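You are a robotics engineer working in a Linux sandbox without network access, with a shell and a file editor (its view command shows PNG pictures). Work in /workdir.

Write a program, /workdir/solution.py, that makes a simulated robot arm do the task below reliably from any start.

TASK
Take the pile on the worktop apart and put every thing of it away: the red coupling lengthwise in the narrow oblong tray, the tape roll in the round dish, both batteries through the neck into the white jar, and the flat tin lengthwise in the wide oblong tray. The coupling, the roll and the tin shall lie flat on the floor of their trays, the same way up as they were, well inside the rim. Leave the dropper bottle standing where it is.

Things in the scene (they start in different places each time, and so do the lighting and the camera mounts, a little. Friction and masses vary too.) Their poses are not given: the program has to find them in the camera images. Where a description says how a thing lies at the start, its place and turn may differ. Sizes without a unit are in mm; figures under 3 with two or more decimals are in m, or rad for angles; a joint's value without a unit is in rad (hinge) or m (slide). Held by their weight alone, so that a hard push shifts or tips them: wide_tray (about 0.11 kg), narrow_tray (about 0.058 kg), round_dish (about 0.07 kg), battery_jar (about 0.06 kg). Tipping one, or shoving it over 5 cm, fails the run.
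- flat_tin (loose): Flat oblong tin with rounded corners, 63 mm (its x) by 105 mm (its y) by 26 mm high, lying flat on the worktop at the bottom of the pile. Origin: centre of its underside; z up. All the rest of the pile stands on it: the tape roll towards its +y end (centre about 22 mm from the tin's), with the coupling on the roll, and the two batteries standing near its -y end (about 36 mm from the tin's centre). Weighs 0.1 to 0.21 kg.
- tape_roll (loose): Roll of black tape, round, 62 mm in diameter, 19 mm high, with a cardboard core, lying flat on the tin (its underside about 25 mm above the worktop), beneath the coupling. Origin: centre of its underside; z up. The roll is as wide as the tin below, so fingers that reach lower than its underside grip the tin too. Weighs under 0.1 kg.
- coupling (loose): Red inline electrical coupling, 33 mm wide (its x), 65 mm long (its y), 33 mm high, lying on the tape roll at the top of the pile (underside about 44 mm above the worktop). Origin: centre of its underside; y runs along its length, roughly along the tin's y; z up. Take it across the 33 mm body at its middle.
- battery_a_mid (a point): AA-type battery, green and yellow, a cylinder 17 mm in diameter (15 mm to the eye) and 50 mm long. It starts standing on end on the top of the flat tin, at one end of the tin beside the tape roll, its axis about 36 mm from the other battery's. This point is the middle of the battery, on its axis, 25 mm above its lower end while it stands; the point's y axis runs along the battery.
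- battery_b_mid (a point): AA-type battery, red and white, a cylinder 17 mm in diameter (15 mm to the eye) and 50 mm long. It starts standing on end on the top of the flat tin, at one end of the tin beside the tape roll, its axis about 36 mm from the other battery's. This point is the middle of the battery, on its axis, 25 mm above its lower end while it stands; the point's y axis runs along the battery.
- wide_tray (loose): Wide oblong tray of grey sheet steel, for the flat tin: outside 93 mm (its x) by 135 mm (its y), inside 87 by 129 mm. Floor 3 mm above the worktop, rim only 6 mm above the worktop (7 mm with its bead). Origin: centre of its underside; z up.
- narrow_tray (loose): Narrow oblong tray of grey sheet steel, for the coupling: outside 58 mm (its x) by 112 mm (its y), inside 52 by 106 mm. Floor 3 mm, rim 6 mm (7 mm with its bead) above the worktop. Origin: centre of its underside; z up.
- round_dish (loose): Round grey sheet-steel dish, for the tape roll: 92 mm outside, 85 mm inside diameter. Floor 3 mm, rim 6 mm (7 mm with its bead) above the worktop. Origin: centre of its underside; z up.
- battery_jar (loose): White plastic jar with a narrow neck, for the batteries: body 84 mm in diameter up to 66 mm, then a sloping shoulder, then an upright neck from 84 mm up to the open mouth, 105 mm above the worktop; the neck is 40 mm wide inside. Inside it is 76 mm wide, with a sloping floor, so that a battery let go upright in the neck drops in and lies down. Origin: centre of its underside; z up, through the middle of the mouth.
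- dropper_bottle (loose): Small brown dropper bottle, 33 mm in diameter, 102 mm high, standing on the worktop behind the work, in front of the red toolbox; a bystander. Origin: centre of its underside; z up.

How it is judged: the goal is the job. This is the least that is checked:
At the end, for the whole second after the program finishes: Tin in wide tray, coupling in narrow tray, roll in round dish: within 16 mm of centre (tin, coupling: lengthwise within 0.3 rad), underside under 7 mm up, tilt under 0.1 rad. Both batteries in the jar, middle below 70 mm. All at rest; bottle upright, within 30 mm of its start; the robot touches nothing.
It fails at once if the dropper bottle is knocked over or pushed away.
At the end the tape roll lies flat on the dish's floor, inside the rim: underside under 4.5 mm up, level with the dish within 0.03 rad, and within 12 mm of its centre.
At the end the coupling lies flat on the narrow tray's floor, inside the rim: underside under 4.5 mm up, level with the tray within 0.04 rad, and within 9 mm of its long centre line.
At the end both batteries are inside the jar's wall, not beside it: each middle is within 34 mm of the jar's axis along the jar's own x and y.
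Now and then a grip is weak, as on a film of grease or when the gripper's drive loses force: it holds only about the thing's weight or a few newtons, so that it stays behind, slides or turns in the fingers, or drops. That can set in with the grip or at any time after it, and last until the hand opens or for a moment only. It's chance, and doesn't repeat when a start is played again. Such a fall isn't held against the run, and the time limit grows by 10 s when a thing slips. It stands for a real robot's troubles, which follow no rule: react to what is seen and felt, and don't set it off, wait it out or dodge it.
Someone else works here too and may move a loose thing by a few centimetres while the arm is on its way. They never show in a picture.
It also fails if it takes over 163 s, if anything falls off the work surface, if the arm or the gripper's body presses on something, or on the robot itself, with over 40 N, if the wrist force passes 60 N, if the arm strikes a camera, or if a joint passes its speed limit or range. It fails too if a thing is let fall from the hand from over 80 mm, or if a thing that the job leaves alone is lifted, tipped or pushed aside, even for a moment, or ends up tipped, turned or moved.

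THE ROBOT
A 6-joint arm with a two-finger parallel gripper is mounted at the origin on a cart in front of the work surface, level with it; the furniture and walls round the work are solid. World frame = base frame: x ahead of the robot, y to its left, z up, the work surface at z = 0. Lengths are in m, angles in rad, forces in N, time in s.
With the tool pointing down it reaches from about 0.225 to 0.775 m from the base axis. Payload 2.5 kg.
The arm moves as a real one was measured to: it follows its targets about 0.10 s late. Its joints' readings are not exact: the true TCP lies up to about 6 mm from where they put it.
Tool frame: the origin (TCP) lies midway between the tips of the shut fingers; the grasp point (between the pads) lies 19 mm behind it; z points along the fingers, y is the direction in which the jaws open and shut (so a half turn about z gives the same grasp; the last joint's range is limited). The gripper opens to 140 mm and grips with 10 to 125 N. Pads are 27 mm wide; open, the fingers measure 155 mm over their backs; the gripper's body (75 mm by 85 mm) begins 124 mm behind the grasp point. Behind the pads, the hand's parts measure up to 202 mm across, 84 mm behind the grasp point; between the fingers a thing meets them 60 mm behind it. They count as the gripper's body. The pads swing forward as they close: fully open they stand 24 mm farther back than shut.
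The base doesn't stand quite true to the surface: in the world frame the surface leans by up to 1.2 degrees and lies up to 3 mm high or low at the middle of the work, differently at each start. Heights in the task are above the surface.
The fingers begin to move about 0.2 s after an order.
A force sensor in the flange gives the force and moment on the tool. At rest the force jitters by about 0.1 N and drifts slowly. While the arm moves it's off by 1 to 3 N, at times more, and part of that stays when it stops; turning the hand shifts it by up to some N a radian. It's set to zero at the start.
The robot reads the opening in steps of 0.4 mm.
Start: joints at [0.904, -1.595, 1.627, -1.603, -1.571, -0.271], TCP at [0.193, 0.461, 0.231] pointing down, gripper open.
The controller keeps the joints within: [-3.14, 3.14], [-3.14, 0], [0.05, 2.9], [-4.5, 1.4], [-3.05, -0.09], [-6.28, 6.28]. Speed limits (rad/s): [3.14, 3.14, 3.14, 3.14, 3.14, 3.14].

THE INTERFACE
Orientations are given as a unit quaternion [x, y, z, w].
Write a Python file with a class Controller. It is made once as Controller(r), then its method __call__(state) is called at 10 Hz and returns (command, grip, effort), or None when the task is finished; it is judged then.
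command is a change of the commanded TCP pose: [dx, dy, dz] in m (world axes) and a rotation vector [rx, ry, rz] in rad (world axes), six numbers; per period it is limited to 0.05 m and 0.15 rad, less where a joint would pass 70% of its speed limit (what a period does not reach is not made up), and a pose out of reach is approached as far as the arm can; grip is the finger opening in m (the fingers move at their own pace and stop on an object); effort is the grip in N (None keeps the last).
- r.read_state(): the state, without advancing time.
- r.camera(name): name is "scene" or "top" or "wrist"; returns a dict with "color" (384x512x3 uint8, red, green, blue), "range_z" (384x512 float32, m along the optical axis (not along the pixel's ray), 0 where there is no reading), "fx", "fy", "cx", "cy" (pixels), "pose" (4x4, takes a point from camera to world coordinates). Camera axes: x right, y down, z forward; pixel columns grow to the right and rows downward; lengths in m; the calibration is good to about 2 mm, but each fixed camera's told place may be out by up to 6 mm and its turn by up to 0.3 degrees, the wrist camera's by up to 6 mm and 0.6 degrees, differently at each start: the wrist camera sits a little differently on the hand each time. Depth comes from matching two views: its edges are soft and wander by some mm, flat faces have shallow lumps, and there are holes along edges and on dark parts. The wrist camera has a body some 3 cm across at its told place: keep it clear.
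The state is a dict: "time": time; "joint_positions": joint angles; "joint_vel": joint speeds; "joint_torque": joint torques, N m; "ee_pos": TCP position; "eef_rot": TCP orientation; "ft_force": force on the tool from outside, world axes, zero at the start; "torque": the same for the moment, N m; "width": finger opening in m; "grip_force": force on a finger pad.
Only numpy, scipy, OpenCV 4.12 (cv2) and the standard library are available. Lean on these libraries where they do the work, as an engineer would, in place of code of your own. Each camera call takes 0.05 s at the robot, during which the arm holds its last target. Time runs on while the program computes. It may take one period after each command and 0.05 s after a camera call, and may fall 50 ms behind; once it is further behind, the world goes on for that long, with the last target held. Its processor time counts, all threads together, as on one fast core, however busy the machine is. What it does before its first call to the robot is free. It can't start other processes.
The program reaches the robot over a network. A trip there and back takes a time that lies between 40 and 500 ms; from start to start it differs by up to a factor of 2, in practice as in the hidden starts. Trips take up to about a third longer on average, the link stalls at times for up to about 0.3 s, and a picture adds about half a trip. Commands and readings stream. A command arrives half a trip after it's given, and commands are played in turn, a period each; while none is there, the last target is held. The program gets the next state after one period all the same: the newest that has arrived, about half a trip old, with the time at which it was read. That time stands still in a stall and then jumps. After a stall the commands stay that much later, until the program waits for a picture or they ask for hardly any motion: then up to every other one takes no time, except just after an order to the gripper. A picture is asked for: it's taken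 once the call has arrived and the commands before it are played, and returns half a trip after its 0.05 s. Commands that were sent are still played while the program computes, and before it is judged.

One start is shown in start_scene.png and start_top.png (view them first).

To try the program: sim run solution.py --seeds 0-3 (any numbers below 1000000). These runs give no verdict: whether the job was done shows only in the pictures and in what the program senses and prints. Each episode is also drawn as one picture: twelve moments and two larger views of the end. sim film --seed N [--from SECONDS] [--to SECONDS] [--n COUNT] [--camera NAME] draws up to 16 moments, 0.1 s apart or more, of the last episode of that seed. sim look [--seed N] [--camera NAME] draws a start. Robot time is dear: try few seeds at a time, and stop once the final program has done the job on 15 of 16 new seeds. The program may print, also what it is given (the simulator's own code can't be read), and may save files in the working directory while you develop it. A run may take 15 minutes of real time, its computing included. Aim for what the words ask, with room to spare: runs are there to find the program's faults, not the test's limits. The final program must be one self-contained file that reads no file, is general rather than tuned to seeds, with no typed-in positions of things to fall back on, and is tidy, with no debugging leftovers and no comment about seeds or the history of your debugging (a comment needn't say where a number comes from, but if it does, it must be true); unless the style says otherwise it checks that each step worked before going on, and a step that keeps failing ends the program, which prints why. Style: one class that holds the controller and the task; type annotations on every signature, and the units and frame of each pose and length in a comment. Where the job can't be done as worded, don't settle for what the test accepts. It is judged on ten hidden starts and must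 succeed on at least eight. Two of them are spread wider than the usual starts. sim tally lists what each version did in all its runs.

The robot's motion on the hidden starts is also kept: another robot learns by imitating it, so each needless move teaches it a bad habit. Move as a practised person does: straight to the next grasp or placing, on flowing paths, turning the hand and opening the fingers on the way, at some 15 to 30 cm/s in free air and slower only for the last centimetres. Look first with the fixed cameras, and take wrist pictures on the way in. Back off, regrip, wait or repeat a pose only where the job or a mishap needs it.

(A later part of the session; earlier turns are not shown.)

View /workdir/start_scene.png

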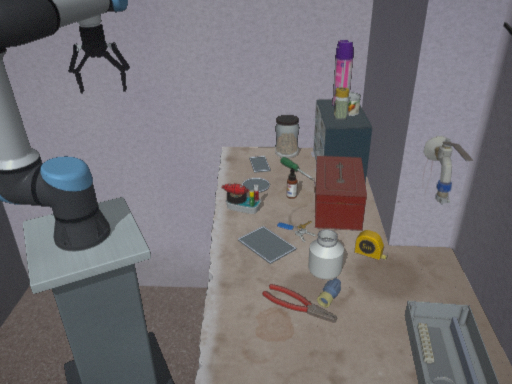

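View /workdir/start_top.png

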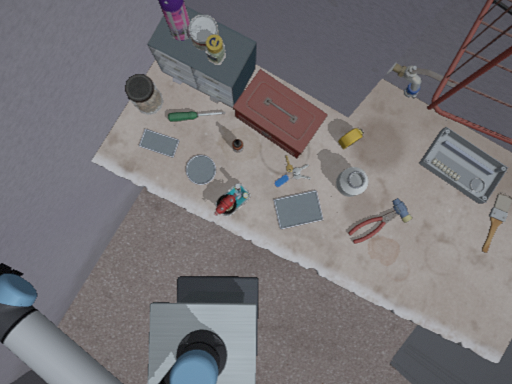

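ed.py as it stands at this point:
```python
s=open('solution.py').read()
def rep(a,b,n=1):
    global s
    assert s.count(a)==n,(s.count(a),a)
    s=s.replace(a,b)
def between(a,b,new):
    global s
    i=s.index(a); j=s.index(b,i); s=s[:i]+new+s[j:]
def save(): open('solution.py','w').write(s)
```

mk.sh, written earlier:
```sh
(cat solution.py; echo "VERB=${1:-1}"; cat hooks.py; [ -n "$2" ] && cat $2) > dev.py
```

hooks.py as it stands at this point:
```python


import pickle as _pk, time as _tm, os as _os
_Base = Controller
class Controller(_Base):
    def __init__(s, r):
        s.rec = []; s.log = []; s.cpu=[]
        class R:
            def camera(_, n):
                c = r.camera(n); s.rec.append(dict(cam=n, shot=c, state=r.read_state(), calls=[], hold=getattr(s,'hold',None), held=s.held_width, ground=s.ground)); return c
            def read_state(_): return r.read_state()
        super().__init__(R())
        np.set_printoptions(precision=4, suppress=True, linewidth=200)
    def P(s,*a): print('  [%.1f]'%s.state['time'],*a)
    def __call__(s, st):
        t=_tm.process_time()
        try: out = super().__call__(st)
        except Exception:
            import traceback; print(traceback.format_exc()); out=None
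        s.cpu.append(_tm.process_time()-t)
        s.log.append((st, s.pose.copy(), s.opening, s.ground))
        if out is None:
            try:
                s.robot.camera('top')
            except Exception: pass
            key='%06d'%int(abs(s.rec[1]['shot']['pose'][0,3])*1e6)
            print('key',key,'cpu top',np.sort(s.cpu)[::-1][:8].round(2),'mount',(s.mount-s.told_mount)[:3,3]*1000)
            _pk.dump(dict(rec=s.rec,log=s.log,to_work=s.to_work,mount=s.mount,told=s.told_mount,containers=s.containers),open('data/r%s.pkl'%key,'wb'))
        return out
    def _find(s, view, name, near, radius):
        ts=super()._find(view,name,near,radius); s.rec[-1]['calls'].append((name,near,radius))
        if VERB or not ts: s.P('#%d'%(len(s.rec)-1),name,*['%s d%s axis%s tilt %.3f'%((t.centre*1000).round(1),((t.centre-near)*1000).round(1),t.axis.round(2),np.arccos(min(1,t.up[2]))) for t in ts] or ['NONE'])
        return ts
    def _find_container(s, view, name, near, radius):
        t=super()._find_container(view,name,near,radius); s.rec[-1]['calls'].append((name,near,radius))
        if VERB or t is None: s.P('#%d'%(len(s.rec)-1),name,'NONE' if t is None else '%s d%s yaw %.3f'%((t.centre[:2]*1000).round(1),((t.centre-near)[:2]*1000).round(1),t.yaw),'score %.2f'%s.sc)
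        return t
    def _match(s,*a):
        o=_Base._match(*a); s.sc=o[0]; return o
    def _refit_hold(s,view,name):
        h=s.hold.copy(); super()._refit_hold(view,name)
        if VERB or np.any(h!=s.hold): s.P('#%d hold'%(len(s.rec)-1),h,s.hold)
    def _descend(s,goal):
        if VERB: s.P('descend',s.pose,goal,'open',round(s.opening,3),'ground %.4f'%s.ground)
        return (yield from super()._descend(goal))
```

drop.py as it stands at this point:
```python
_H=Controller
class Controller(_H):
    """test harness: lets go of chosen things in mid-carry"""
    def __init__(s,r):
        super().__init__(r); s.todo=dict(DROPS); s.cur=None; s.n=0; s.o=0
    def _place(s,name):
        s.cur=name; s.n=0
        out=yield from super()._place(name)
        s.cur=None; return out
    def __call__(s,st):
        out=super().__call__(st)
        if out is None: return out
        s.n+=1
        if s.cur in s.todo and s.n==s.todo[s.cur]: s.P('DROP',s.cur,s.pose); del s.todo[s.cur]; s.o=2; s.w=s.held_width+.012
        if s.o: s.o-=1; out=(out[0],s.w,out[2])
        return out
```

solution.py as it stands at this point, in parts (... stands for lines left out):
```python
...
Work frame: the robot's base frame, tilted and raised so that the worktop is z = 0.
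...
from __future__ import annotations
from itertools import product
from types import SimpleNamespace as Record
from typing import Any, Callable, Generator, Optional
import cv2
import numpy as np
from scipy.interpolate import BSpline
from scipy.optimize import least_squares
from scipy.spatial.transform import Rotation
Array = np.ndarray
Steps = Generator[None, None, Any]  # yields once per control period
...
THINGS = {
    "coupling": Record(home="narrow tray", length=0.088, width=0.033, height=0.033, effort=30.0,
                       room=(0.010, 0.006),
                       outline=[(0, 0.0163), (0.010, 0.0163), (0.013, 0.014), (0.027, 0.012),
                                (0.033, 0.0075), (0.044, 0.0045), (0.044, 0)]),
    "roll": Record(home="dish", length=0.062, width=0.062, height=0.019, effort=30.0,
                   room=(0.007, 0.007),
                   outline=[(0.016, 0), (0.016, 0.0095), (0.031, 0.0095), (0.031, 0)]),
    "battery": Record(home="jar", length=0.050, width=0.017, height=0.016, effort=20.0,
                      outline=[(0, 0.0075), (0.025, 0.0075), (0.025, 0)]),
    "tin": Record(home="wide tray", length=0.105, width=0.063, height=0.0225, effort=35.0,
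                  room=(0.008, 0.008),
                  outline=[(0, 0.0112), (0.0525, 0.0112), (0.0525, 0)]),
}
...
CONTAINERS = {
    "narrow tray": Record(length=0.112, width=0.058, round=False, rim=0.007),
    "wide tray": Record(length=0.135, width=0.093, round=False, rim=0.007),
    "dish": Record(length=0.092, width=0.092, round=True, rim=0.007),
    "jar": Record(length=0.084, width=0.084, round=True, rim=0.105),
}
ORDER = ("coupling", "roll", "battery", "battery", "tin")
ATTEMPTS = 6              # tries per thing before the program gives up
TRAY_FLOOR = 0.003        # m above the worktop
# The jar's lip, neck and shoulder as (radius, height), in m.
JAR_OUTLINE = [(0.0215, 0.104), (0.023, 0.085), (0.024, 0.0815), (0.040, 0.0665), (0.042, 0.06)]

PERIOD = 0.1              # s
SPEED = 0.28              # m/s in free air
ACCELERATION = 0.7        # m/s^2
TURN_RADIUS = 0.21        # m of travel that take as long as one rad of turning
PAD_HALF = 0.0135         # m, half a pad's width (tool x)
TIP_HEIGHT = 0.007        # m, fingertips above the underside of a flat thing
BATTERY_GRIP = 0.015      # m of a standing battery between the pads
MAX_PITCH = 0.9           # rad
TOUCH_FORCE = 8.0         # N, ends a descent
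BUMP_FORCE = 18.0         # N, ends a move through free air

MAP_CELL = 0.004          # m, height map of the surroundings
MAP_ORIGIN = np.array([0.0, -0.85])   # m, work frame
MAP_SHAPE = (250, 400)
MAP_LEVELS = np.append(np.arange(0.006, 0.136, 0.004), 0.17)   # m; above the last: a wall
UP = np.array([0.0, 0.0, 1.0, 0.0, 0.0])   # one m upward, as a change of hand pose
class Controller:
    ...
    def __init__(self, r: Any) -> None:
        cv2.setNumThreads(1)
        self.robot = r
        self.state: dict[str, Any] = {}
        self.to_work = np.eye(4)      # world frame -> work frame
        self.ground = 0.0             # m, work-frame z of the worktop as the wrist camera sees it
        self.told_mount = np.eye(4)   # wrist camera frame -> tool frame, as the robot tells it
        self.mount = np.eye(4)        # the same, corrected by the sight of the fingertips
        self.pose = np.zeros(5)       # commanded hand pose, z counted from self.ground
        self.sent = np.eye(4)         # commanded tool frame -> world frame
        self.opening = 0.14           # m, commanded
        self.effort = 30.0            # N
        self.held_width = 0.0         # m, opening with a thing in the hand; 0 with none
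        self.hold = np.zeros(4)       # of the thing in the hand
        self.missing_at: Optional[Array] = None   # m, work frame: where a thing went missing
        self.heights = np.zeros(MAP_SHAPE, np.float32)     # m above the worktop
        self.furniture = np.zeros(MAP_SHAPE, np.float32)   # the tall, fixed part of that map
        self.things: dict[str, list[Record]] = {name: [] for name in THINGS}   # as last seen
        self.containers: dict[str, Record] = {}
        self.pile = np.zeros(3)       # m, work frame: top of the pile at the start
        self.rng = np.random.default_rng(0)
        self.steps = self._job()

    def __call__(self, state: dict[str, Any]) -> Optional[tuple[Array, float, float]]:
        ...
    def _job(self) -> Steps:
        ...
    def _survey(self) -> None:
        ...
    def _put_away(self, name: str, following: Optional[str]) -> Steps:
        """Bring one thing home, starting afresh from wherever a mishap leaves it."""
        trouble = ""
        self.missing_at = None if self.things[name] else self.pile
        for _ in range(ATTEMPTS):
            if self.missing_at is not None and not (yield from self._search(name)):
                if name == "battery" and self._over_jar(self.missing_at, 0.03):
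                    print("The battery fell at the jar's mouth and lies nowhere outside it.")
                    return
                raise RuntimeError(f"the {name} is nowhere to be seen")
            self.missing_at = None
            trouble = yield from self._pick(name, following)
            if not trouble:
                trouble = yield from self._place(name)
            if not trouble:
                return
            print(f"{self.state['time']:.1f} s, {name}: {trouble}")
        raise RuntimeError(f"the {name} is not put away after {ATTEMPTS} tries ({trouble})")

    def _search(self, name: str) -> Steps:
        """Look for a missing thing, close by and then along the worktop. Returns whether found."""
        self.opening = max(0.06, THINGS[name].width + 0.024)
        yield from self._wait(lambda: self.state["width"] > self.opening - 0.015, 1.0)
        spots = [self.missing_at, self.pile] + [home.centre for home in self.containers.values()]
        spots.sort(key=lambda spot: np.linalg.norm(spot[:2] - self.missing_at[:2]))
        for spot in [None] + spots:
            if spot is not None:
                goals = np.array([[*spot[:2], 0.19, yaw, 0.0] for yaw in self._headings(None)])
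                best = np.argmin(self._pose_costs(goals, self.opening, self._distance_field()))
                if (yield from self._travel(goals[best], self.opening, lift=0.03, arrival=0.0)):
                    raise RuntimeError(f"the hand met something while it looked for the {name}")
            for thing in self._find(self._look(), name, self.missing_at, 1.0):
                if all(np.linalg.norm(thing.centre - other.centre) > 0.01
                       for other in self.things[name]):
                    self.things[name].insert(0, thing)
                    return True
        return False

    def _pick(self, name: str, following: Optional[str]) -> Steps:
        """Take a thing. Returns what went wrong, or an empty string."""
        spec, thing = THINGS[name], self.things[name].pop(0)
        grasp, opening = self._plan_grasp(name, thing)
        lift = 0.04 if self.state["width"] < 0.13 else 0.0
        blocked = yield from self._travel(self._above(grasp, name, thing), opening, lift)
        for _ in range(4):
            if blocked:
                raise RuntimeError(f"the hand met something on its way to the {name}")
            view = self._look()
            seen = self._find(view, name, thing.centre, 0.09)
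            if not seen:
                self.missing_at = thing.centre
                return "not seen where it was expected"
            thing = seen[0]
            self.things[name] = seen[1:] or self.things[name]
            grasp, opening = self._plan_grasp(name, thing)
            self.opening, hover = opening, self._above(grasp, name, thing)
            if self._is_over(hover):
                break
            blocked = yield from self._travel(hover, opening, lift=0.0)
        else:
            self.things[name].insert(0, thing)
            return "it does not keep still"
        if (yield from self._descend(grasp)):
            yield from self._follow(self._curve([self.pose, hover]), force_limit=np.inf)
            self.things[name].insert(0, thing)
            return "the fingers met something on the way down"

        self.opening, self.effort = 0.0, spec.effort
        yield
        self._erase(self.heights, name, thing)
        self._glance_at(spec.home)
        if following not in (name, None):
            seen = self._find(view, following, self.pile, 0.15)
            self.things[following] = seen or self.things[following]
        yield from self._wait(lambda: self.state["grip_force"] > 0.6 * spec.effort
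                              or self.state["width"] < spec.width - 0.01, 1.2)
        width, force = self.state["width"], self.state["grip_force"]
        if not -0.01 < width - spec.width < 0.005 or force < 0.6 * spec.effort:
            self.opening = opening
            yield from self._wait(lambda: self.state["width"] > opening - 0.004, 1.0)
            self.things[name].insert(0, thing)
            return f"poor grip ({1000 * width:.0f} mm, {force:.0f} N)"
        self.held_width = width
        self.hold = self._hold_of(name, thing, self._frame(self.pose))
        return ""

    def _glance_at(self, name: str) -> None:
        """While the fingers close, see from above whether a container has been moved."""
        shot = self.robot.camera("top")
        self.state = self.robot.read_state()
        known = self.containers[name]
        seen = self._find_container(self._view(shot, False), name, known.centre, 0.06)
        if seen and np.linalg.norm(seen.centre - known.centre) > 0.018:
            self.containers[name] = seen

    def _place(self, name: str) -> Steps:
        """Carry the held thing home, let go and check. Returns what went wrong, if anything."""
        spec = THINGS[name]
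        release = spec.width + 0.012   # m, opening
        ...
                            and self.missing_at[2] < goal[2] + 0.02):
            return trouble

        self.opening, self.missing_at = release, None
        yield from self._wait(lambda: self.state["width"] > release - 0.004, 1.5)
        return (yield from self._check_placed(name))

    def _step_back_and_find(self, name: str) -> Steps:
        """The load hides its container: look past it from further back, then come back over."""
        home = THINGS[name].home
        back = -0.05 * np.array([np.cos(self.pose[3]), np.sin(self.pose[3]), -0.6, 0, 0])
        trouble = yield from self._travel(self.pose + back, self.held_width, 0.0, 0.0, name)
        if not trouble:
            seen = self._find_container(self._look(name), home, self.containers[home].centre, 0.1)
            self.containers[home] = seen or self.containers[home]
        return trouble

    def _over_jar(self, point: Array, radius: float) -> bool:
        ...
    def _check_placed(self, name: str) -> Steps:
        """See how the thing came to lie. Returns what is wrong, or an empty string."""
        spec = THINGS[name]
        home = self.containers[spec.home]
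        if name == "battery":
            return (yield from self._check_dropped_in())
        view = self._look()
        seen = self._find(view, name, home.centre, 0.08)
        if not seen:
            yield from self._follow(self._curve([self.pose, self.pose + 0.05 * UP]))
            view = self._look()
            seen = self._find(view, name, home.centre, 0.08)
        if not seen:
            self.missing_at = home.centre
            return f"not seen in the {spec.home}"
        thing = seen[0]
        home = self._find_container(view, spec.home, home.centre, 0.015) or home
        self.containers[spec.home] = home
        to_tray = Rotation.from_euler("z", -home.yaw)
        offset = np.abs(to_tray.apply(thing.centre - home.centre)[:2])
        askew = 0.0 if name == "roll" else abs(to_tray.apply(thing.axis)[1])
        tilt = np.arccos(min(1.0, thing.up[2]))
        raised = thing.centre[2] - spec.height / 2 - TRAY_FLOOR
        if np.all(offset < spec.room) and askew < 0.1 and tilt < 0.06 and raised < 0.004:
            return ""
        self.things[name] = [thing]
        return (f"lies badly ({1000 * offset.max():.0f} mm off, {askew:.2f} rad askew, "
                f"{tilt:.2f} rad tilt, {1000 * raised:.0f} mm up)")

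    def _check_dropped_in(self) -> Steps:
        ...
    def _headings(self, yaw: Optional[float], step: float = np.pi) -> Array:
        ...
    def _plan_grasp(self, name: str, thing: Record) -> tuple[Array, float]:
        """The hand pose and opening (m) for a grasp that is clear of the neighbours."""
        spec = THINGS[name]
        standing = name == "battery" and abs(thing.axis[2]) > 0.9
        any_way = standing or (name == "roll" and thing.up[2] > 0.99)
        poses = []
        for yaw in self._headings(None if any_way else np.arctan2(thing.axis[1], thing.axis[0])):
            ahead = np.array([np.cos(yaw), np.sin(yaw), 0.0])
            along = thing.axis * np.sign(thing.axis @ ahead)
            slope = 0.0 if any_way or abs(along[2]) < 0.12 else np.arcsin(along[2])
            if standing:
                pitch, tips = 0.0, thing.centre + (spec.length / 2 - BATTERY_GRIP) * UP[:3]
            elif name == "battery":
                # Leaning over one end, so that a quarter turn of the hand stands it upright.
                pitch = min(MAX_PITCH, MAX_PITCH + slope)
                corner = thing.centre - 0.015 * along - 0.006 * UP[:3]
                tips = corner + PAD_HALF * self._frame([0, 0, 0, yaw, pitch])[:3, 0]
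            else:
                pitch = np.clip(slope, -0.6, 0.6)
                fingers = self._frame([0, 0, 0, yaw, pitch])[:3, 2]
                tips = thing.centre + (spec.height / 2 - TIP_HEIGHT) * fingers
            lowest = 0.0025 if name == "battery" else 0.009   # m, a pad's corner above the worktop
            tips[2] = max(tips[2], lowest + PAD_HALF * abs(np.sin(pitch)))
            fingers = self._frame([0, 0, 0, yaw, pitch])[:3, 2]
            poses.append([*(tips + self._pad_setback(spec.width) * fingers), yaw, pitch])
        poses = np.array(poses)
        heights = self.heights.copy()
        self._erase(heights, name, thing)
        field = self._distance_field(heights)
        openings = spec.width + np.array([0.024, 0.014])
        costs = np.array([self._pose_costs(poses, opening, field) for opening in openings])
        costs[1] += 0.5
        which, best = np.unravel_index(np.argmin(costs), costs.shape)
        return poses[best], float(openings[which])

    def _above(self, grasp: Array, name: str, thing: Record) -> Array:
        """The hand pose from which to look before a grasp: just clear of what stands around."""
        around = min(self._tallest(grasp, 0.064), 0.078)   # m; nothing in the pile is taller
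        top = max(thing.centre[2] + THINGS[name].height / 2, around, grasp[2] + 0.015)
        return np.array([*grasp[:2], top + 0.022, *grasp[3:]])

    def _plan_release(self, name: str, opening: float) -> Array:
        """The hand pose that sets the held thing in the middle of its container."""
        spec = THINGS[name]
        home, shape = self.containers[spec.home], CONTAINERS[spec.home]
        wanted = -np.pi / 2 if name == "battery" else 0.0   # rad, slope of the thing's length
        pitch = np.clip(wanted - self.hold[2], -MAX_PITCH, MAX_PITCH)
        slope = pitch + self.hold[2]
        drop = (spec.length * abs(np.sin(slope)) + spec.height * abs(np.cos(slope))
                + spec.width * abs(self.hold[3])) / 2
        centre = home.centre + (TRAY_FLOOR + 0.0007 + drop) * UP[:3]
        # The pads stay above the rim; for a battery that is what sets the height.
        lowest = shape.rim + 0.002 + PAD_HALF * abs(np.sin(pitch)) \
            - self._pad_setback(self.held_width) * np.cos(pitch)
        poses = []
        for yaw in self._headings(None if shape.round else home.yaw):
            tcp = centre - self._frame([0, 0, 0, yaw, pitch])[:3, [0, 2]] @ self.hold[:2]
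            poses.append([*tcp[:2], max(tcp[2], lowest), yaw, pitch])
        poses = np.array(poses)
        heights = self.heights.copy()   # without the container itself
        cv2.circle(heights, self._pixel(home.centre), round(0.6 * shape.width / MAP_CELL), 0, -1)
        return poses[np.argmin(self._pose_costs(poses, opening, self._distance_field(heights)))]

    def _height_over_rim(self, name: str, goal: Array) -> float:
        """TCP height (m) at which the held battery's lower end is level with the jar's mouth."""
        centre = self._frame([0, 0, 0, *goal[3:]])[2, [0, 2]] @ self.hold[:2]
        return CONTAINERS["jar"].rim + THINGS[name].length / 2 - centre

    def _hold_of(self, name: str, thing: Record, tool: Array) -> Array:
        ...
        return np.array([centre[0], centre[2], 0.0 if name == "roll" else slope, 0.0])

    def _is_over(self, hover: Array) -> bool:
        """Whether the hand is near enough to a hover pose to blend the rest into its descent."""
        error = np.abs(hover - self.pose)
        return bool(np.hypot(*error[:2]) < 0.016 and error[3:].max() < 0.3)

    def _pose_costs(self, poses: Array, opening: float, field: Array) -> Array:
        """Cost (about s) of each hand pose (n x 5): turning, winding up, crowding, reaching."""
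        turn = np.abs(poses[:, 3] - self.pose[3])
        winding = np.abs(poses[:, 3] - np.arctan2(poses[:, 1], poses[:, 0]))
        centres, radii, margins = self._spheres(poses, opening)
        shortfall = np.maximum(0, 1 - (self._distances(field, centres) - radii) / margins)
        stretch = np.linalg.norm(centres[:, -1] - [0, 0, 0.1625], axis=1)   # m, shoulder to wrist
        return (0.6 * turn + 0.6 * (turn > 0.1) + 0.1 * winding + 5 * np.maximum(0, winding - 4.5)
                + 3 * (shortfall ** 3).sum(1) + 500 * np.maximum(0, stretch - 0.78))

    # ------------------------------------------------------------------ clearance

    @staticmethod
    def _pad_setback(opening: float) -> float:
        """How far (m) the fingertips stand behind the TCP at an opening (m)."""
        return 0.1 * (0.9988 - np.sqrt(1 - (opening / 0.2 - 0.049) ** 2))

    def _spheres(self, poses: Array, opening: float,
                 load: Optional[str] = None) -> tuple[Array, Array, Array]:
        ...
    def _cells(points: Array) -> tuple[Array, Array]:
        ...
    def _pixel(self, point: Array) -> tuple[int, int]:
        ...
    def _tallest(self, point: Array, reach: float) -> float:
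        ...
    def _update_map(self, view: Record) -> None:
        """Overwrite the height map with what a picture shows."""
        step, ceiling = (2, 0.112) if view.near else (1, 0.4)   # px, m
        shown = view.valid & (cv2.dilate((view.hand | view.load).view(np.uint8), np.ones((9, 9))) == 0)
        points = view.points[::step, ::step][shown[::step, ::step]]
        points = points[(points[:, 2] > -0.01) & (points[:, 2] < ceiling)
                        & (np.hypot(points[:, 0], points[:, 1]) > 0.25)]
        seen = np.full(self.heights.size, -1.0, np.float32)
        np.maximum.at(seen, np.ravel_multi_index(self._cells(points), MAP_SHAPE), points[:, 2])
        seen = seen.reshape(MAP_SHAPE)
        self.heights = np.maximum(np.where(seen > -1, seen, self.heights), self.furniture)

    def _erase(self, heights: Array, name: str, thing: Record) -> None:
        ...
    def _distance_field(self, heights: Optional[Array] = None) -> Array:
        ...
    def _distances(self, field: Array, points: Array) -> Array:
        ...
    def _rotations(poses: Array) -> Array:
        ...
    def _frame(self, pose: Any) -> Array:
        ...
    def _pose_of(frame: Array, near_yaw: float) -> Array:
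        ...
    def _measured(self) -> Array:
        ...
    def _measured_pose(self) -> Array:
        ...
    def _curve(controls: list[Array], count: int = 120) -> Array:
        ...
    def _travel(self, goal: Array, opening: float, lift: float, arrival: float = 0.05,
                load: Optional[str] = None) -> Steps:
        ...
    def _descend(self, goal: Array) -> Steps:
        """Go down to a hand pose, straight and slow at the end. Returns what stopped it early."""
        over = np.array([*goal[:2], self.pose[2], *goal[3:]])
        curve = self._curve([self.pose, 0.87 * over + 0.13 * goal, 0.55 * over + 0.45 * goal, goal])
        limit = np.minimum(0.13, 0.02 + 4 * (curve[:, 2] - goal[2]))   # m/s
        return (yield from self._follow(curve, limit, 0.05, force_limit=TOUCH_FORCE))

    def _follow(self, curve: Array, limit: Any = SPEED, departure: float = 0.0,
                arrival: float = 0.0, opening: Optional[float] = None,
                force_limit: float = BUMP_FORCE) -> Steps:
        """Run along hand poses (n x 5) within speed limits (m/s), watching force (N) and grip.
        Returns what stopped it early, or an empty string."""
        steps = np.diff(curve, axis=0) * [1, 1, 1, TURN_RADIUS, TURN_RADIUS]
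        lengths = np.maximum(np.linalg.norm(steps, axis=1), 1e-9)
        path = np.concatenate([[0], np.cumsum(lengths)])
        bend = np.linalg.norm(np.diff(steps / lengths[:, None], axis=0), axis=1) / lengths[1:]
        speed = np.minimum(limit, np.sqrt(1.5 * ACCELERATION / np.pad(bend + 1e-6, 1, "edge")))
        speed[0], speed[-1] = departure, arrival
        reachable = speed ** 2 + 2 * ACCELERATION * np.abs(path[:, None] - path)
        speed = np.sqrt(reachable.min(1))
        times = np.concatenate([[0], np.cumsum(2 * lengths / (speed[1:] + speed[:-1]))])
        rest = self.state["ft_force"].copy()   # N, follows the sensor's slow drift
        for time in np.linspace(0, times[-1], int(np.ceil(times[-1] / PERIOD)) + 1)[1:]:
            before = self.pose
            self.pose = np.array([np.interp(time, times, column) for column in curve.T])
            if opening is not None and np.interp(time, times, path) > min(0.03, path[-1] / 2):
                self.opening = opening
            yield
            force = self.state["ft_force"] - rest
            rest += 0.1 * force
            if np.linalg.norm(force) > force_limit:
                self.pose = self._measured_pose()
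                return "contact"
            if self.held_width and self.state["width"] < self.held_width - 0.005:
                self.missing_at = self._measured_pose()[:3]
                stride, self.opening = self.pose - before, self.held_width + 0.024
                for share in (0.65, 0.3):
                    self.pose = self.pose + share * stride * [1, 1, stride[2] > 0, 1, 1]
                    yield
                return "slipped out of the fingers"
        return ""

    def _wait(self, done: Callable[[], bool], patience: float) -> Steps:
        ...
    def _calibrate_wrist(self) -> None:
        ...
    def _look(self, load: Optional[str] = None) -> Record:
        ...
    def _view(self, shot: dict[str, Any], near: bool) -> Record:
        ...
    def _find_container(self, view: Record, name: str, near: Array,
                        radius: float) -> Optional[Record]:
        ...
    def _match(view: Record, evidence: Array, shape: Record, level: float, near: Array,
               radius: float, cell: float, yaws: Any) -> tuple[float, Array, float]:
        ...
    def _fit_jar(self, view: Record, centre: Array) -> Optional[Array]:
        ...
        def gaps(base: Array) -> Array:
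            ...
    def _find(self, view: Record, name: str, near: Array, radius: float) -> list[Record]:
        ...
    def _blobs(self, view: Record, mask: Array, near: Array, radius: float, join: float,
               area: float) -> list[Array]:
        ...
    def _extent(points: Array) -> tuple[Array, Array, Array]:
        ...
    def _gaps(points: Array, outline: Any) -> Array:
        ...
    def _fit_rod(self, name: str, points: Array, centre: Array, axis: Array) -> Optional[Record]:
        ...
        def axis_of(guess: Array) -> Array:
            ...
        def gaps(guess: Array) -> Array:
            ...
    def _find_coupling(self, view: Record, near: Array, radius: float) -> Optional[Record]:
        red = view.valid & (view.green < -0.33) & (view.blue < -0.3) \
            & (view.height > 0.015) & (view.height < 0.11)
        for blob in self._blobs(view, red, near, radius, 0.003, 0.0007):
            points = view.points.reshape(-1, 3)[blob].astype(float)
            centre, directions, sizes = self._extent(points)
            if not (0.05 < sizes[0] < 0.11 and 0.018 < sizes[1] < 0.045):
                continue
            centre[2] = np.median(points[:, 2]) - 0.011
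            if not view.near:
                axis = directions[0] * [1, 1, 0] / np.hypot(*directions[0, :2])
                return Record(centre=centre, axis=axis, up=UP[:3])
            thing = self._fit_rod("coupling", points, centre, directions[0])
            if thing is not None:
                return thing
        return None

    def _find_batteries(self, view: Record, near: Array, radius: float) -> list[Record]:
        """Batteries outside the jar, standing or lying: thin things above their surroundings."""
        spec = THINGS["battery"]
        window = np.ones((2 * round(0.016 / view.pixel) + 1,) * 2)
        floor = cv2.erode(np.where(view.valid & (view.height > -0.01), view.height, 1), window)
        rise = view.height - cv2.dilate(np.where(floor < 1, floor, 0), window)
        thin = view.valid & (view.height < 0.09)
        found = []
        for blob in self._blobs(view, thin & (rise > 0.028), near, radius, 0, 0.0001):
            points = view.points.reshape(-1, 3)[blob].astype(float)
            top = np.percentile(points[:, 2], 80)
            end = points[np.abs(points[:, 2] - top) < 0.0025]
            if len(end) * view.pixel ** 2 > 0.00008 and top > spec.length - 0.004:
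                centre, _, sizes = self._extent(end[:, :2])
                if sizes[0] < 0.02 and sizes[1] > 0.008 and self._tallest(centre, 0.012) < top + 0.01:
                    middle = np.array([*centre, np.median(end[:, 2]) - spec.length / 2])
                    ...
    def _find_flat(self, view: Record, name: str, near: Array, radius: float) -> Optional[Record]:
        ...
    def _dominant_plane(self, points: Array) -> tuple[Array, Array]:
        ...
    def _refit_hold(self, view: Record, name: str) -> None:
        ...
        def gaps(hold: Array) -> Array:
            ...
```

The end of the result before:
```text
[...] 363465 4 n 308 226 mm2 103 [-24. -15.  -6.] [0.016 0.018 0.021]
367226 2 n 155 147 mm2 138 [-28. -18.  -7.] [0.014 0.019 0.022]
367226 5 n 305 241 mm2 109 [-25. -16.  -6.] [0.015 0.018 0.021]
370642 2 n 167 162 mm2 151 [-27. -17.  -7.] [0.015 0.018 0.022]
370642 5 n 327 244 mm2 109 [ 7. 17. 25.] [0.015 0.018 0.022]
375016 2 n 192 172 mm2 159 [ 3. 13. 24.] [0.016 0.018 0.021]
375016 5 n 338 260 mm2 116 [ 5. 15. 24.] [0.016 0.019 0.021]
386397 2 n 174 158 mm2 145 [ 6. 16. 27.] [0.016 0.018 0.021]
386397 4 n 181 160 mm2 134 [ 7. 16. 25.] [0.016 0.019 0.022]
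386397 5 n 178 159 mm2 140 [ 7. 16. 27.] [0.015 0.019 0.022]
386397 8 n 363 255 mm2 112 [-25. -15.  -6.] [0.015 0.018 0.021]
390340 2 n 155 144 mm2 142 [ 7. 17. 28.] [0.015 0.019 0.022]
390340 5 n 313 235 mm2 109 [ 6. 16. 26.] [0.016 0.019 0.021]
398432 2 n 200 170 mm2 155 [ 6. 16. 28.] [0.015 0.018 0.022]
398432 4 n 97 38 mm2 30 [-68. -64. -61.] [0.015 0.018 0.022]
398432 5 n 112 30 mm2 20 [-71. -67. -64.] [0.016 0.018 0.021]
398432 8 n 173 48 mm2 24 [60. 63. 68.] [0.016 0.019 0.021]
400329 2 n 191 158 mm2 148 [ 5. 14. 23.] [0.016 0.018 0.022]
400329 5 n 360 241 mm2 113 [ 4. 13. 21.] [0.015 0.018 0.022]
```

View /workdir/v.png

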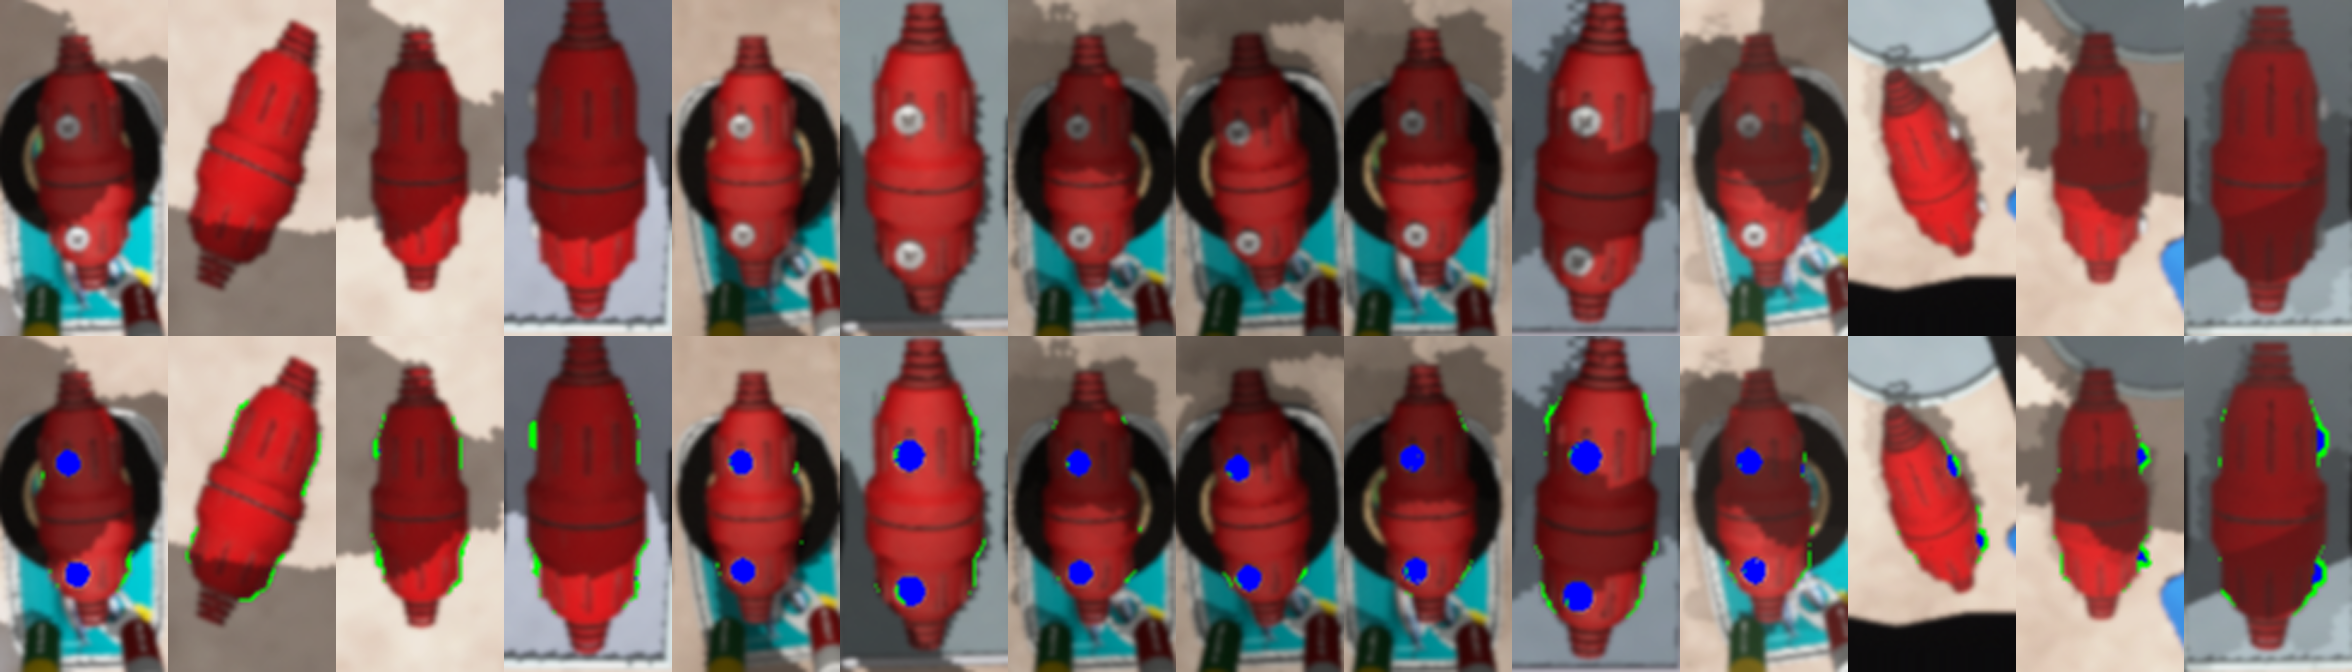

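```bash
cd /workdir; python3 - <<'E'
from ed import *
# ---- turning the coupling back
rep('''                trouble = yield from self._place(name)
''','''                trouble = yield from self._place(name)
            for _ in range(3):
                if trouble == WRONG_WAY_UP:
                    print(f"{self.state['time']:.1f} s, {name}: {trouble}, turning it over")
                    trouble = yield from self._turn_over()
''')
rep('TRAY_FLOOR = ','WRONG_WAY_UP = "lies with another side up"\nTRAY_FLOOR = ')
rep('''        if np.all(offset < spec.room) and askew < 0.1 and tilt < 0.06 and raised < 0.004:
            return ""
        self.things[name] = [thing]
''','''        self.things[name] = [thing]
        if np.all(offset < spec.room) and askew < 0.1 and tilt < 0.06 and raised < 0.004:
            return WRONG_WAY_UP if name == "coupling" and thing.screws[2] < 0.75 else ""
''')
between("        self.opening, self.effort = 0.0, spec.effort","    def _glance_at",'''        self.opening, self.effort = 0.0, spec.effort
        yield
        self._erase(self.heights, name, thing)
        self._glance_at(spec.home)
        if following not in (name, None):
            seen = self._find(view, following, self.pile, 0.15)
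            self.things[following] = seen or self.things[following]
        self.hold = self._hold_of(name, thing, self._frame(self.pose))
        trouble = yield from self._check_grip(spec.width, opening)
        if trouble:
            self.things[name].insert(0, thing)
        return trouble

    def _check_grip(self, expected: float, opening: float) -> Steps:
        """Wait for the fingers to close on the expected width (m); if they do not, go back to
        the opening (m). Returns what went wrong, or an empty string."""
        yield from self._wait(lambda: self.state["grip_force"] > 0.6 * self.effort
                              or self.state["width"] < expected - 0.01, 1.2)
        width, force = self.state["width"], self.state["grip_force"]
        if -0.01 < width - expected < 0.005 and force > 0.6 * self.effort:
            self.held_width = width
            return ""
        self.opening = opening
        yield from self._wait(lambda: self.state["width"] > opening - 0.004, 1.0)
        return f"poor grip ({1000 * width:.0f} mm, {force:.0f} N)"

''')
rep("    def _step_back_and_find",'''    def _turn_over(self) -> Steps:
        """Roll the coupling a quarter turn in its tray, so that its screws come towards the top:
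        take it by the ends with the hand leaning over their side, and swing the hand across.
        Returns what is wrong afterwards, or an empty string."""
        opening = THINGS["coupling"].length + 0.016
        thing = self.things["coupling"].pop()
        side = thing.screws
        for look in range(4):
            grasp, release = self._plan_turn_over(thing, side, opening)
            hover = grasp + 0.04 * UP
            if look and self._is_over(hover):
                break
            if (yield from self._travel(hover, opening, lift=0.0 if look else 0.03)):
                raise RuntimeError("the hand met something on its way to the coupling")
            seen = self._find(self._look(), "coupling", thing.centre, 0.09)
            if not seen:
                self.missing_at = thing.centre
                return "not seen where it was expected"
            thing = seen[0]
            if thing.screws.any():
                side = thing.screws
            elif not side.any():   # not on the side just looked at, so opposite or beneath
                side = self._frame(grasp)[:3, 2]
        trouble = yield from self._descend(grasp)
        if not trouble:
            self.opening = 0.0
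            trouble = yield from self._check_grip(COUPLING_ENDS, opening)
        if trouble:
            self.things["coupling"] = [thing]
            return trouble
        trouble = yield from self._follow(
            self._curve([grasp, grasp + 0.03 * UP, release + 0.03 * UP, release + 0.015 * UP]))
        trouble = trouble or (yield from self._descend(release))
        self.opening, self.held_width = opening, 0.0
        yield from self._wait(lambda: self.state["width"] > opening - 0.004, 1.5)
        return trouble if self.missing_at is not None else (yield from self._check_placed("coupling"))

    def _step_back_and_find''')
rep("MAX_PITCH =","COUPLING_ENDS = 0.065     # m, the coupling between the pads when it is held by its ends\nMAX_PITCH =")
rep("    def _height_over_rim",'''    def _plan_turn_over(self, thing: Record, side: Array, opening: float) -> tuple[Array, Array]:
        """Hand poses a quarter turn apart about the coupling's length, the first leaning to the
        given side (a work-frame direction; if zero, so that the camera sees one of its flanks)."""
        pairs = []
        for yaw, pitch in product(self._headings(np.arctan2(thing.axis[0], -thing.axis[1])),
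                                  (-0.95, -0.785, -0.62, 0.62, 0.785, 0.95)):
            pair = np.array([[*thing.centre, yaw, pitch],
                             [*thing.centre, yaw, pitch - np.sign(pitch) * np.pi / 2]])
            fingers = self._rotations(pair)[:, :, 2]
            pair[:, 2] = max(thing.centre[2], 0.009 + PAD_HALF * np.sin(np.abs(pair[:, 4]).max()))
            pair[:, :3] += self._pad_setback(COUPLING_ENDS) * fingers
            if fingers[0, :2] @ side[:2] < 0 or (pitch < 0 and not side.any()):
                pairs.append(pair + [[0], [0.001]] * UP)
        pairs = np.array(pairs)
        heights = self.heights.copy()
        self._erase(heights, "coupling", thing)
        field = self._distance_field(heights)
        (costs, rooms), (later_costs, later_rooms) = (
            self._rate(pairs[:, index], opening, field) for index in (0, 1))
        best = np.argmin(costs + later_costs + np.abs(pairs[:, 0, 4] - self.pose[4]))
        self.room = min(rooms[best], later_rooms[best])
        return pairs[best, 0], pairs[best, 1]

    def _height_over_rim''')
rep('''                return Record(centre=centre, axis=axis, up=UP[:3])
            thing = self._fit_rod("coupling", points, centre, directions[0])
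            if thing is not None:
                return thing
        return None
''','''                return Record(centre=centre, axis=axis, up=UP[:3])
            thing = self._fit_rod("coupling", points, centre, directions[0])
            if thing is not None:
                thing.screws = self._screws(view, thing)
                return thing
        return None

    @staticmethod
    def _screws(view: Record, thing: Record) -> Array:
        """The work-frame direction in which the coupling's two screw heads face: at the start
        nearly upward. Zero if they do not show."""
        offsets = view.points[view.valid & (view.green > -0.3)
                              & (view.height > thing.centre[2] - 0.008)] - thing.centre
        along = offsets @ thing.axis
        outward = offsets - along[:, None] * thing.axis
        heads = outward[(np.abs(np.abs(along) - 0.019) < 0.006)
                        & (np.linalg.norm(outward, axis=1) < 0.018)]
        if len(heads) * view.pixel ** 2 < 0.000012:
            return np.zeros(3)
        direction = np.median(heads, axis=0)
        return direction / np.linalg.norm(direction)
''')
# ---- grasp options and clearance
between("        poses = []\n        for yaw in self._headings(None if any_way","    def _above(",'''        # Leaning the hand (rad) is the way out when a tall neighbour leaves no room above.
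        leans = {"coupling": (0, -0.4, 0.4, -0.7, 0.7), "tin": (0, -0.4, 0.4), "roll": (0,),
                 "battery": (0,) if standing else (0, -0.2)}[name]
        yaws = self._headings(None if any_way else np.arctan2(thing.axis[1], thing.axis[0]))
        poses, lean_costs = [], []
        for yaw, lean in product(yaws, leans):
            along = thing.axis * np.sign(thing.axis[:2] @ [np.cos(yaw), np.sin(yaw)])
            slope = 0.0 if any_way or abs(along[2]) < 0.15 else np.arcsin(along[2])
            # A lying battery is taken leaning over one end: a quarter turn then stands it upright.
            pitch = slope + lean + (MAX_PITCH if name == "battery" and not standing else 0)
            pitch = np.clip(pitch, -MAX_PITCH, MAX_PITCH)
            sideways, _, fingers = self._frame([0, 0, 0, yaw, pitch])[:3, :3].T
            underside = thing.centre[2] - spec.height / 2
            if standing:
                tips, lowest = thing.centre + (spec.length / 2 - BATTERY_GRIP) * UP[:3], 0.0
            elif name == "battery":
                tips = thing.centre - 0.015 * along - 0.006 * UP[:3] + PAD_HALF * sideways
                lowest = 0.0025
            else:
                tips = thing.centre + (spec.height / 2 - TIP_HEIGHT) * fingers
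                lowest = max(0.009, underside + 0.005)
            tips[2] = max(tips[2], lowest + PAD_HALF * abs(np.sin(pitch)))   # the pads' low corner
            poses.append([*(tips + self._pad_setback(spec.width) * fingers), yaw, pitch])
            lean_costs.append(6 * abs(lean))
        poses = np.array(poses)
        heights = self.heights.copy()
        self._erase(heights, name, thing)
        field = self._distance_field(heights)
        openings = spec.width + np.array([0.024, 0.015, 0.009])
        costs, rooms = np.stack([self._rate(poses, opening, field) for opening in openings], 1)
        costs = costs + lean_costs + [[0], [0.5], [2]]
        which, best = np.unravel_index(np.argmin(costs), costs.shape)
        self.room = rooms[which, best]
        return poses[best], float(openings[which])

''')
rep("""        return poses[np.argmin(self._pose_costs(poses, opening, self._distance_field(heights)))]
""","""        costs, rooms = self._rate(poses, opening, self._distance_field(heights))
        self.room = rooms[np.argmin(costs)]
        return poses[np.argmin(costs)]
""")
rep("np.argmin(self._pose_costs(goals, self.opening, self._distance_field()))","np.argmin(self._rate(goals, self.opening, self._distance_field())[0])")
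between("    def _pose_costs(","    # ------------------------------------------------------------------ clearance",'''    def _rate(self, poses: Array, opening: float, field: Array) -> tuple[Array, Array]:
        """For each hand pose (n x 5) its cost (about s) in turning, winding up, crowding and
        reaching, and the room (m) that it leaves round the hand."""
        turn = np.abs(poses[:, 3] - self.pose[3])
        winding = np.abs(poses[:, 3] - np.arctan2(poses[:, 1], poses[:, 0]))
        centres, radii, margins = self._spheres(poses, opening)
        gaps = self._distances(field, centres) - radii
        room = (gaps + 0.004 * (radii < 0.005)).min(1)   # the pads work within a cell of things
        stretch = np.linalg.norm(centres[:, -1] - [0, 0, 0.1625], axis=1)   # m, shoulder to wrist
        cost = (0.6 * turn + 0.6 * (turn > 0.1) + 0.1 * winding + 5 * np.maximum(0, winding - 4.5)
                + 3 * (np.maximum(0, 1 - gaps / margins) ** 3).sum(1)
                + 2000 * np.maximum(0, TIGHT - room) + 500 * np.maximum(0, stretch - 0.78))
        return cost, room

''')
rep("TOUCH_FORCE =","TIGHT = 0.003             # m; with less room than this round it, the hand feels its way down\nTOUCH_FORCE =")
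rep("        self.heights = np.zeros(MAP_SHAPE","        self.room = 1.0               # m round the hand at the grasp or release last planned\n        self.heights = np.zeros(MAP_SHAPE")
rep('''        over = np.array([*goal[:2], self.pose[2], *goal[3:]])
''','''        if self.room < -2 * TIGHT:
            raise RuntimeError("there is no room for the hand to go down")
        over = np.array([*goal[:2], self.pose[2], *goal[3:]])
''')
rep('''        limit = np.minimum(0.13, 0.02 + 4 * (curve[:, 2] - goal[2]))   # m/s
''','''        fastest = 0.13 if self.room > TIGHT else 0.01   # m/s
        limit = np.minimum(fastest, 0.02 + 4 * (curve[:, 2] - goal[2]))
''')
rep("speed[0], speed[-1] = departure, arrival","speed[0], speed[-1] = min(departure, speed[0]), arrival")
rep('''        self.heights = np.maximum(np.where(seen > -1, seen, self.heights), self.furniture)
''','''        # Thin tall parts, like the jar's lip, show poorly: they stay while their base is there.
        stays = (seen == -1) | ((self.heights > np.maximum(seen, 0.085))
                                & (cv2.dilate(seen, np.ones((3, 3))) > 0.06))
        self.heights = np.maximum(np.where(stays, self.heights, seen), self.furniture)
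''')
rep("        lift = 0.04 if self.state[\"width\"] < 0.13 else 0.0\n","        lift = 0.04 if self.pose[2] < 0.15 else 0.0   # m, to get clear of what is beside the fingers\n")
save()
h=open('hooks.py').read()
h=h.replace("        if VERB: s.P('descend',s.pose,goal,'open',round(s.opening,3),'ground %.4f'%s.ground)","        s.rooms=getattr(s,'rooms',[])+[round(float(s.room)*1000)]\n        if VERB: s.P('descend',s.pose,goal,'open',round(s.opening,3),'room %.4f'%s.room); s.dump()")
i=h.index("            key='%06d'");j=h.index("        return out\n")
h=h[:i]+"            print('key',s.dump(),'rooms',getattr(s,'rooms',[]),'cpu top',np.sort(s.cpu)[::-1][:4].round(2))\n"+h[j:]
h+="""    def dump(s):
        key='%06d'%int(abs(s.rec[1]['shot']['pose'][0,3])*1e6)
        _pk.dump(dict(rec=s.rec,log=s.log,to_work=s.to_work,mount=s.mount,told=s.told_mount,containers=s.containers),open('data/r%s.pkl'%key,'wb'))
        return key
"""
h=h.replace("np.arccos(min(1,t.up[2]))) for t in ts]","np.arccos(min(1,t.up[2])))+str(getattr(t,'screws','')) for t in ts]")
open('hooks.py','w').write(h)
E
(echo "DROPS={'coupling':8}"; cat drop.py; cat <<'E'
    def _job(s):
        s._survey(); yield from s._put_away('coupling','roll'); yield from s._follow(s._curve([s.pose, s.pose + 0.07 * UP]))
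E
) > d1.py; sh mk.sh 1 d1.py; sim run dev.py --seeds 12-14 | awk '/DROP/{p=1} /^seed/{p=0;print} p||/peaks/'
```

```text
seed 12: ran (21.99 s, 0.57 s of it while the program computed)
  peaks (forces smoothed over 0.04 s; joint_speed as a share of its limit): {'wrist_N': 3.38, 'joint_speed': 0.49}
      [5.2] DROP coupling [ 0.499  -0.1103  0.0939  0.7194 -0.    ]
    6.0 s, coupling: slipped out of the fingers
      [6.4] #4 coupling [ 455.6 -136.    16.2] d[-16.8  62.4 -72.3] axis[-0.84 -0.54 -0.01] tilt 0.007[0. 0. 0.]
      [7.8] #5 coupling [ 457.  -136.6   16.4] d[ 1.4 -0.6  0.1] axis[-0.84 -0.55  0.  ] tilt 0.000[0. 0. 0.]
      [7.8] descend [ 0.4556 -0.136   0.0565  0.5756  0.    ] [ 0.457  -0.1366  0.0084  0.5774  0.    ] open 0.057 room 0.0409
      [8.8] #6 narrow tray [ 337.4 -383.8] d[0. 0.] yaw 1.268 score 0.73
      [8.8] #6 roll [506.3   2.3  34.1] d[ -7.4   1.5 -21.4] axis[ 1.    0.   -0.01] tilt 0.006
      [10.8] #7 hold [ 0.     -0.0079 -0.      0.    ] [ 0.     -0.0079 -0.      0.    ]
      [10.8] #7 narrow tray [ 337.4 -385. ] d[ 0.  -1.2] yaw 1.268 score 0.47
      [10.8] descend [ 0.3374 -0.3838  0.0559  1.2681  0.    ] [ 0.3374 -0.385   0.0123  1.2681  0.    ] open 0.0 room 0.0133
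      [12.0] #8 coupling [ 338.2 -385.4   19.4] d[ 0.8 -0.4 19.4] axis[-0.28 -0.96  0.  ] tilt 0.001[0. 0. 0.]
      [12.0] #8 narrow tray [ 338.6 -386.2] d[ 1.2 -1.2] yaw 1.298 score 0.61
    12.0 s, coupling: lies with another side up, turning it over
      [14.1] #9 coupling [ 335.6 -386.7   19.6] d[-2.6 -1.3  0.2] axis[-0.33 -0.95 -0.01] tilt 0.011[0. 0. 0.]
      [15.9] #10 coupling [ 339.5 -386.9   19.3] d[ 3.9 -0.2 -0.3] axis[-0.27 -0.96  0.  ] tilt 0.005[-0.957   0.2715 -0.1021]
      [15.9] descend [ 0.3385 -0.3877  0.0561 -0.3313  0.95  ] [ 0.3425 -0.3877  0.0178 -0.2766  0.95  ] open 0.104 room 0.0114
      [18.8] descend [ 0.3374 -0.3863  0.0329 -0.2766 -0.6208] [ 0.3374 -0.3863  0.0179 -0.2766 -0.6208] open 0.0 room 0.0114
      [19.8] #11 coupling [ 339.3 -389.6   19.5] d[ 0.7 -3.4 19.5] axis[-0.29 -0.96  0.01] tilt 0.014[-0.075   0.0364  0.9965]
      [19.8] #11 narrow tray [ 340.4 -388. ] d[ 1.8 -1.8] yaw 1.268 score 0.48
    key 344961 rooms [13, 41, 13, 11, 11] cpu top [0.14 0.08 0.06 0.06]
seed 13: ran (15.14 s, 0.33 s of it while the program computed)
  peaks (forces smoothed over 0.04 s; joint_speed as a share of its limit): {'wrist_N': 3.09, 'joint_speed': 0.36}; upsets: ['wide_tray was moved 32 mm at 3.5 s']
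      [5.7] DROP coupling [ 0.4202 -0.2118  0.0935  1.645   0.    ]
    6.5 s, coupling: slipped out of the fingers
      [7.0] #4 coupling [ 449.5 -185.3   16.1] d[  0.2 -63.1 -72.2] axis[0.01 1.   0.03] tilt 0.025[-0.3037 -0.0204  0.9526]
      [8.4] #5 coupling [ 447.1 -184.9   16.1] d[-2.4  0.4 -0. ] axis[-0.02 -1.   -0.02] tilt 0.017[-0.28   -0.0102  0.96  ]
      [8.4] descend [ 0.4495 -0.1853  0.0556  1.5573  0.    ] [ 0.4471 -0.1849  0.0084  1.547   0.    ] open 0.057 room 0.0289
      [9.4] #6 narrow tray [522.4 103.6] d[1.2 1.2] yaw 1.178 score 0.75
      [9.4] #6 roll NONE
      [11.5] #7 hold [ 0.     -0.0076 -0.      0.    ] [ 0.     -0.0076 -0.      0.    ]
      [11.5] #7 narrow tray [514.  104.2] d[-7.2  1.8] yaw 1.178 score 0.47
      [11.5] descend [0.5212 0.1024 0.058  1.1781 0.    ] [0.514  0.1042 0.0126 1.1781 0.    ] open 0.0 room 0.0194
      [12.8] #8 coupling [514.6 103.9  19.4] d[ 0.6 -0.3 19.4] axis[-0.39 -0.92 -0.02] tilt 0.022[-0.2607  0.0852  0.9617]
      [12.8] #8 narrow tray [515.2 103. ] d[ 1.2 -1.2] yaw 1.208 score 0.60
    key 398432 rooms [12, 29, 19] cpu top [0.13 0.07 0.06 0.06]
seed 14: ran (29.32 s, 0.68 s of it while the program computed)
  peaks (forces smoothed over 0.04 s; joint_speed as a share of its limit): {'wrist_N': 13.84, 'joint_speed': 0.51}
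      [4.8] DROP coupling [0.5955 0.1181 0.1246 1.5849 0.    ]
    5.6 s, coupling: slipped out of the fingers
      [6.1] #4 coupling [540.   47.7  19.3] d[ -28.7   19.5 -103.3] axis[-0.98 -0.18 -0.03] tilt 0.027[-0.1089  0.4563  0.8831]
      [8.1] #5 coupling [556.1  50.3  18. ] d[16.1  2.5 -1.4] axis[-0.95 -0.17  0.25] tilt 0.249[0. 0. 0.]
      [8.7] #6 coupling [554.2  49.2  18.5] d[-1.9 -1.1  0.5] axis[-0.97 -0.16  0.21] tilt 0.212[0. 0. 0.]
      [8.7] descend [ 0.5501  0.0492  0.1001  0.1728 -0.6494] [ 0.5485  0.0483  0.0163  0.1596 -0.6117] open 0.048 room -0.0005
      [17.9] #7 narrow tray [ 555.  -411.2] d[0. 0.] yaw 1.737 score 0.82
      [17.9] #7 roll [627.3 195.   34.1] d[  0.4 -16.4 -22.6] axis[ 1.  0. -0.] tilt 0.007
    20.9 s, coupling: moved in the fingers, allowing for it
      [20.9] #8 hold [ 0.0035 -0.0051  0.4     0.    ] [ 0.0103 -0.0071  0.3004  0.    ]
      [20.9] #8 narrow tray [ 556.8 -417.2] d[ 1.8 -6. ] yaw 1.767 score 0.77
      [20.9] descend [ 0.5541 -0.4061  0.0623 -1.4044 -0.4   ] [ 0.5545 -0.4055  0.0165 -1.3744 -0.3004] open 0.0 room 0.0179
      [22.4] #9 coupling [ 553.2 -400.8   19.4] d[-3.6 16.4 19.4] axis[-0.2   0.98  0.  ] tilt 0.004[0.2601 0.0498 0.9643]
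      [22.4] #9 narrow tray [ 555.6 -416. ] d[-1.2  1.2] yaw 1.767 score 0.57
    22.4 s, coupling: lies badly (15 mm off, 0.01 rad askew, 0.00 rad tilt, -0 mm up)
      [23.5] #10 coupling [ 552.7 -398.5   19.2] d[-0.5  2.2 -0.1] axis[-0.18  0.98 -0.02] tilt 0.019[0.2869 0.0723 0.9552]
      [23.5] descend [ 0.5532 -0.4008  0.0589 -1.3667  0.    ] [ 0.5527 -0.3985  0.0092 -1.3855  0.    ] open 0.057 room 0.0087
      [24.6] #11 narrow tray NONE score 0.16
      [24.6] #11 roll NONE
      [25.8] #12 hold [ 0.     -0.0101 -0.      0.    ] [ 0.     -0.0101 -0.      0.    ]
      [25.8] #12 narrow tray [ 555.6 -416. ] d[0. 0.] yaw 1.767 score 0.50
      [25.8] descend [ 0.5556 -0.416   0.0552 -1.3744  0.    ] [ 0.5556 -0.416   0.0101 -1.3744  0.    ] open 0.0 room 0.0168
      [27.1] #13 coupling [ 555.  -415.9   19.3] d[-0.6  0.1 19.3] axis[-0.23  0.97 -0.03] tilt 0.029[0.2649 0.0911 0.96  ]
      [27.1] #13 narrow tray [ 554.4 -414.8] d[-1.2  1.2] yaw 1.767 score 0.60
    key 345858 rooms [13, 0, 18, 9, 17] cpu top [0.14 0.09 0.08 0.08]
seed 12 drawn, picture: /workdir/pics/film_32_12.png
seed 13 drawn, picture: /workdir/pics/film_32_13.png
seed 14 drawn, picture: /workdir/pics/film_32_14.png
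```

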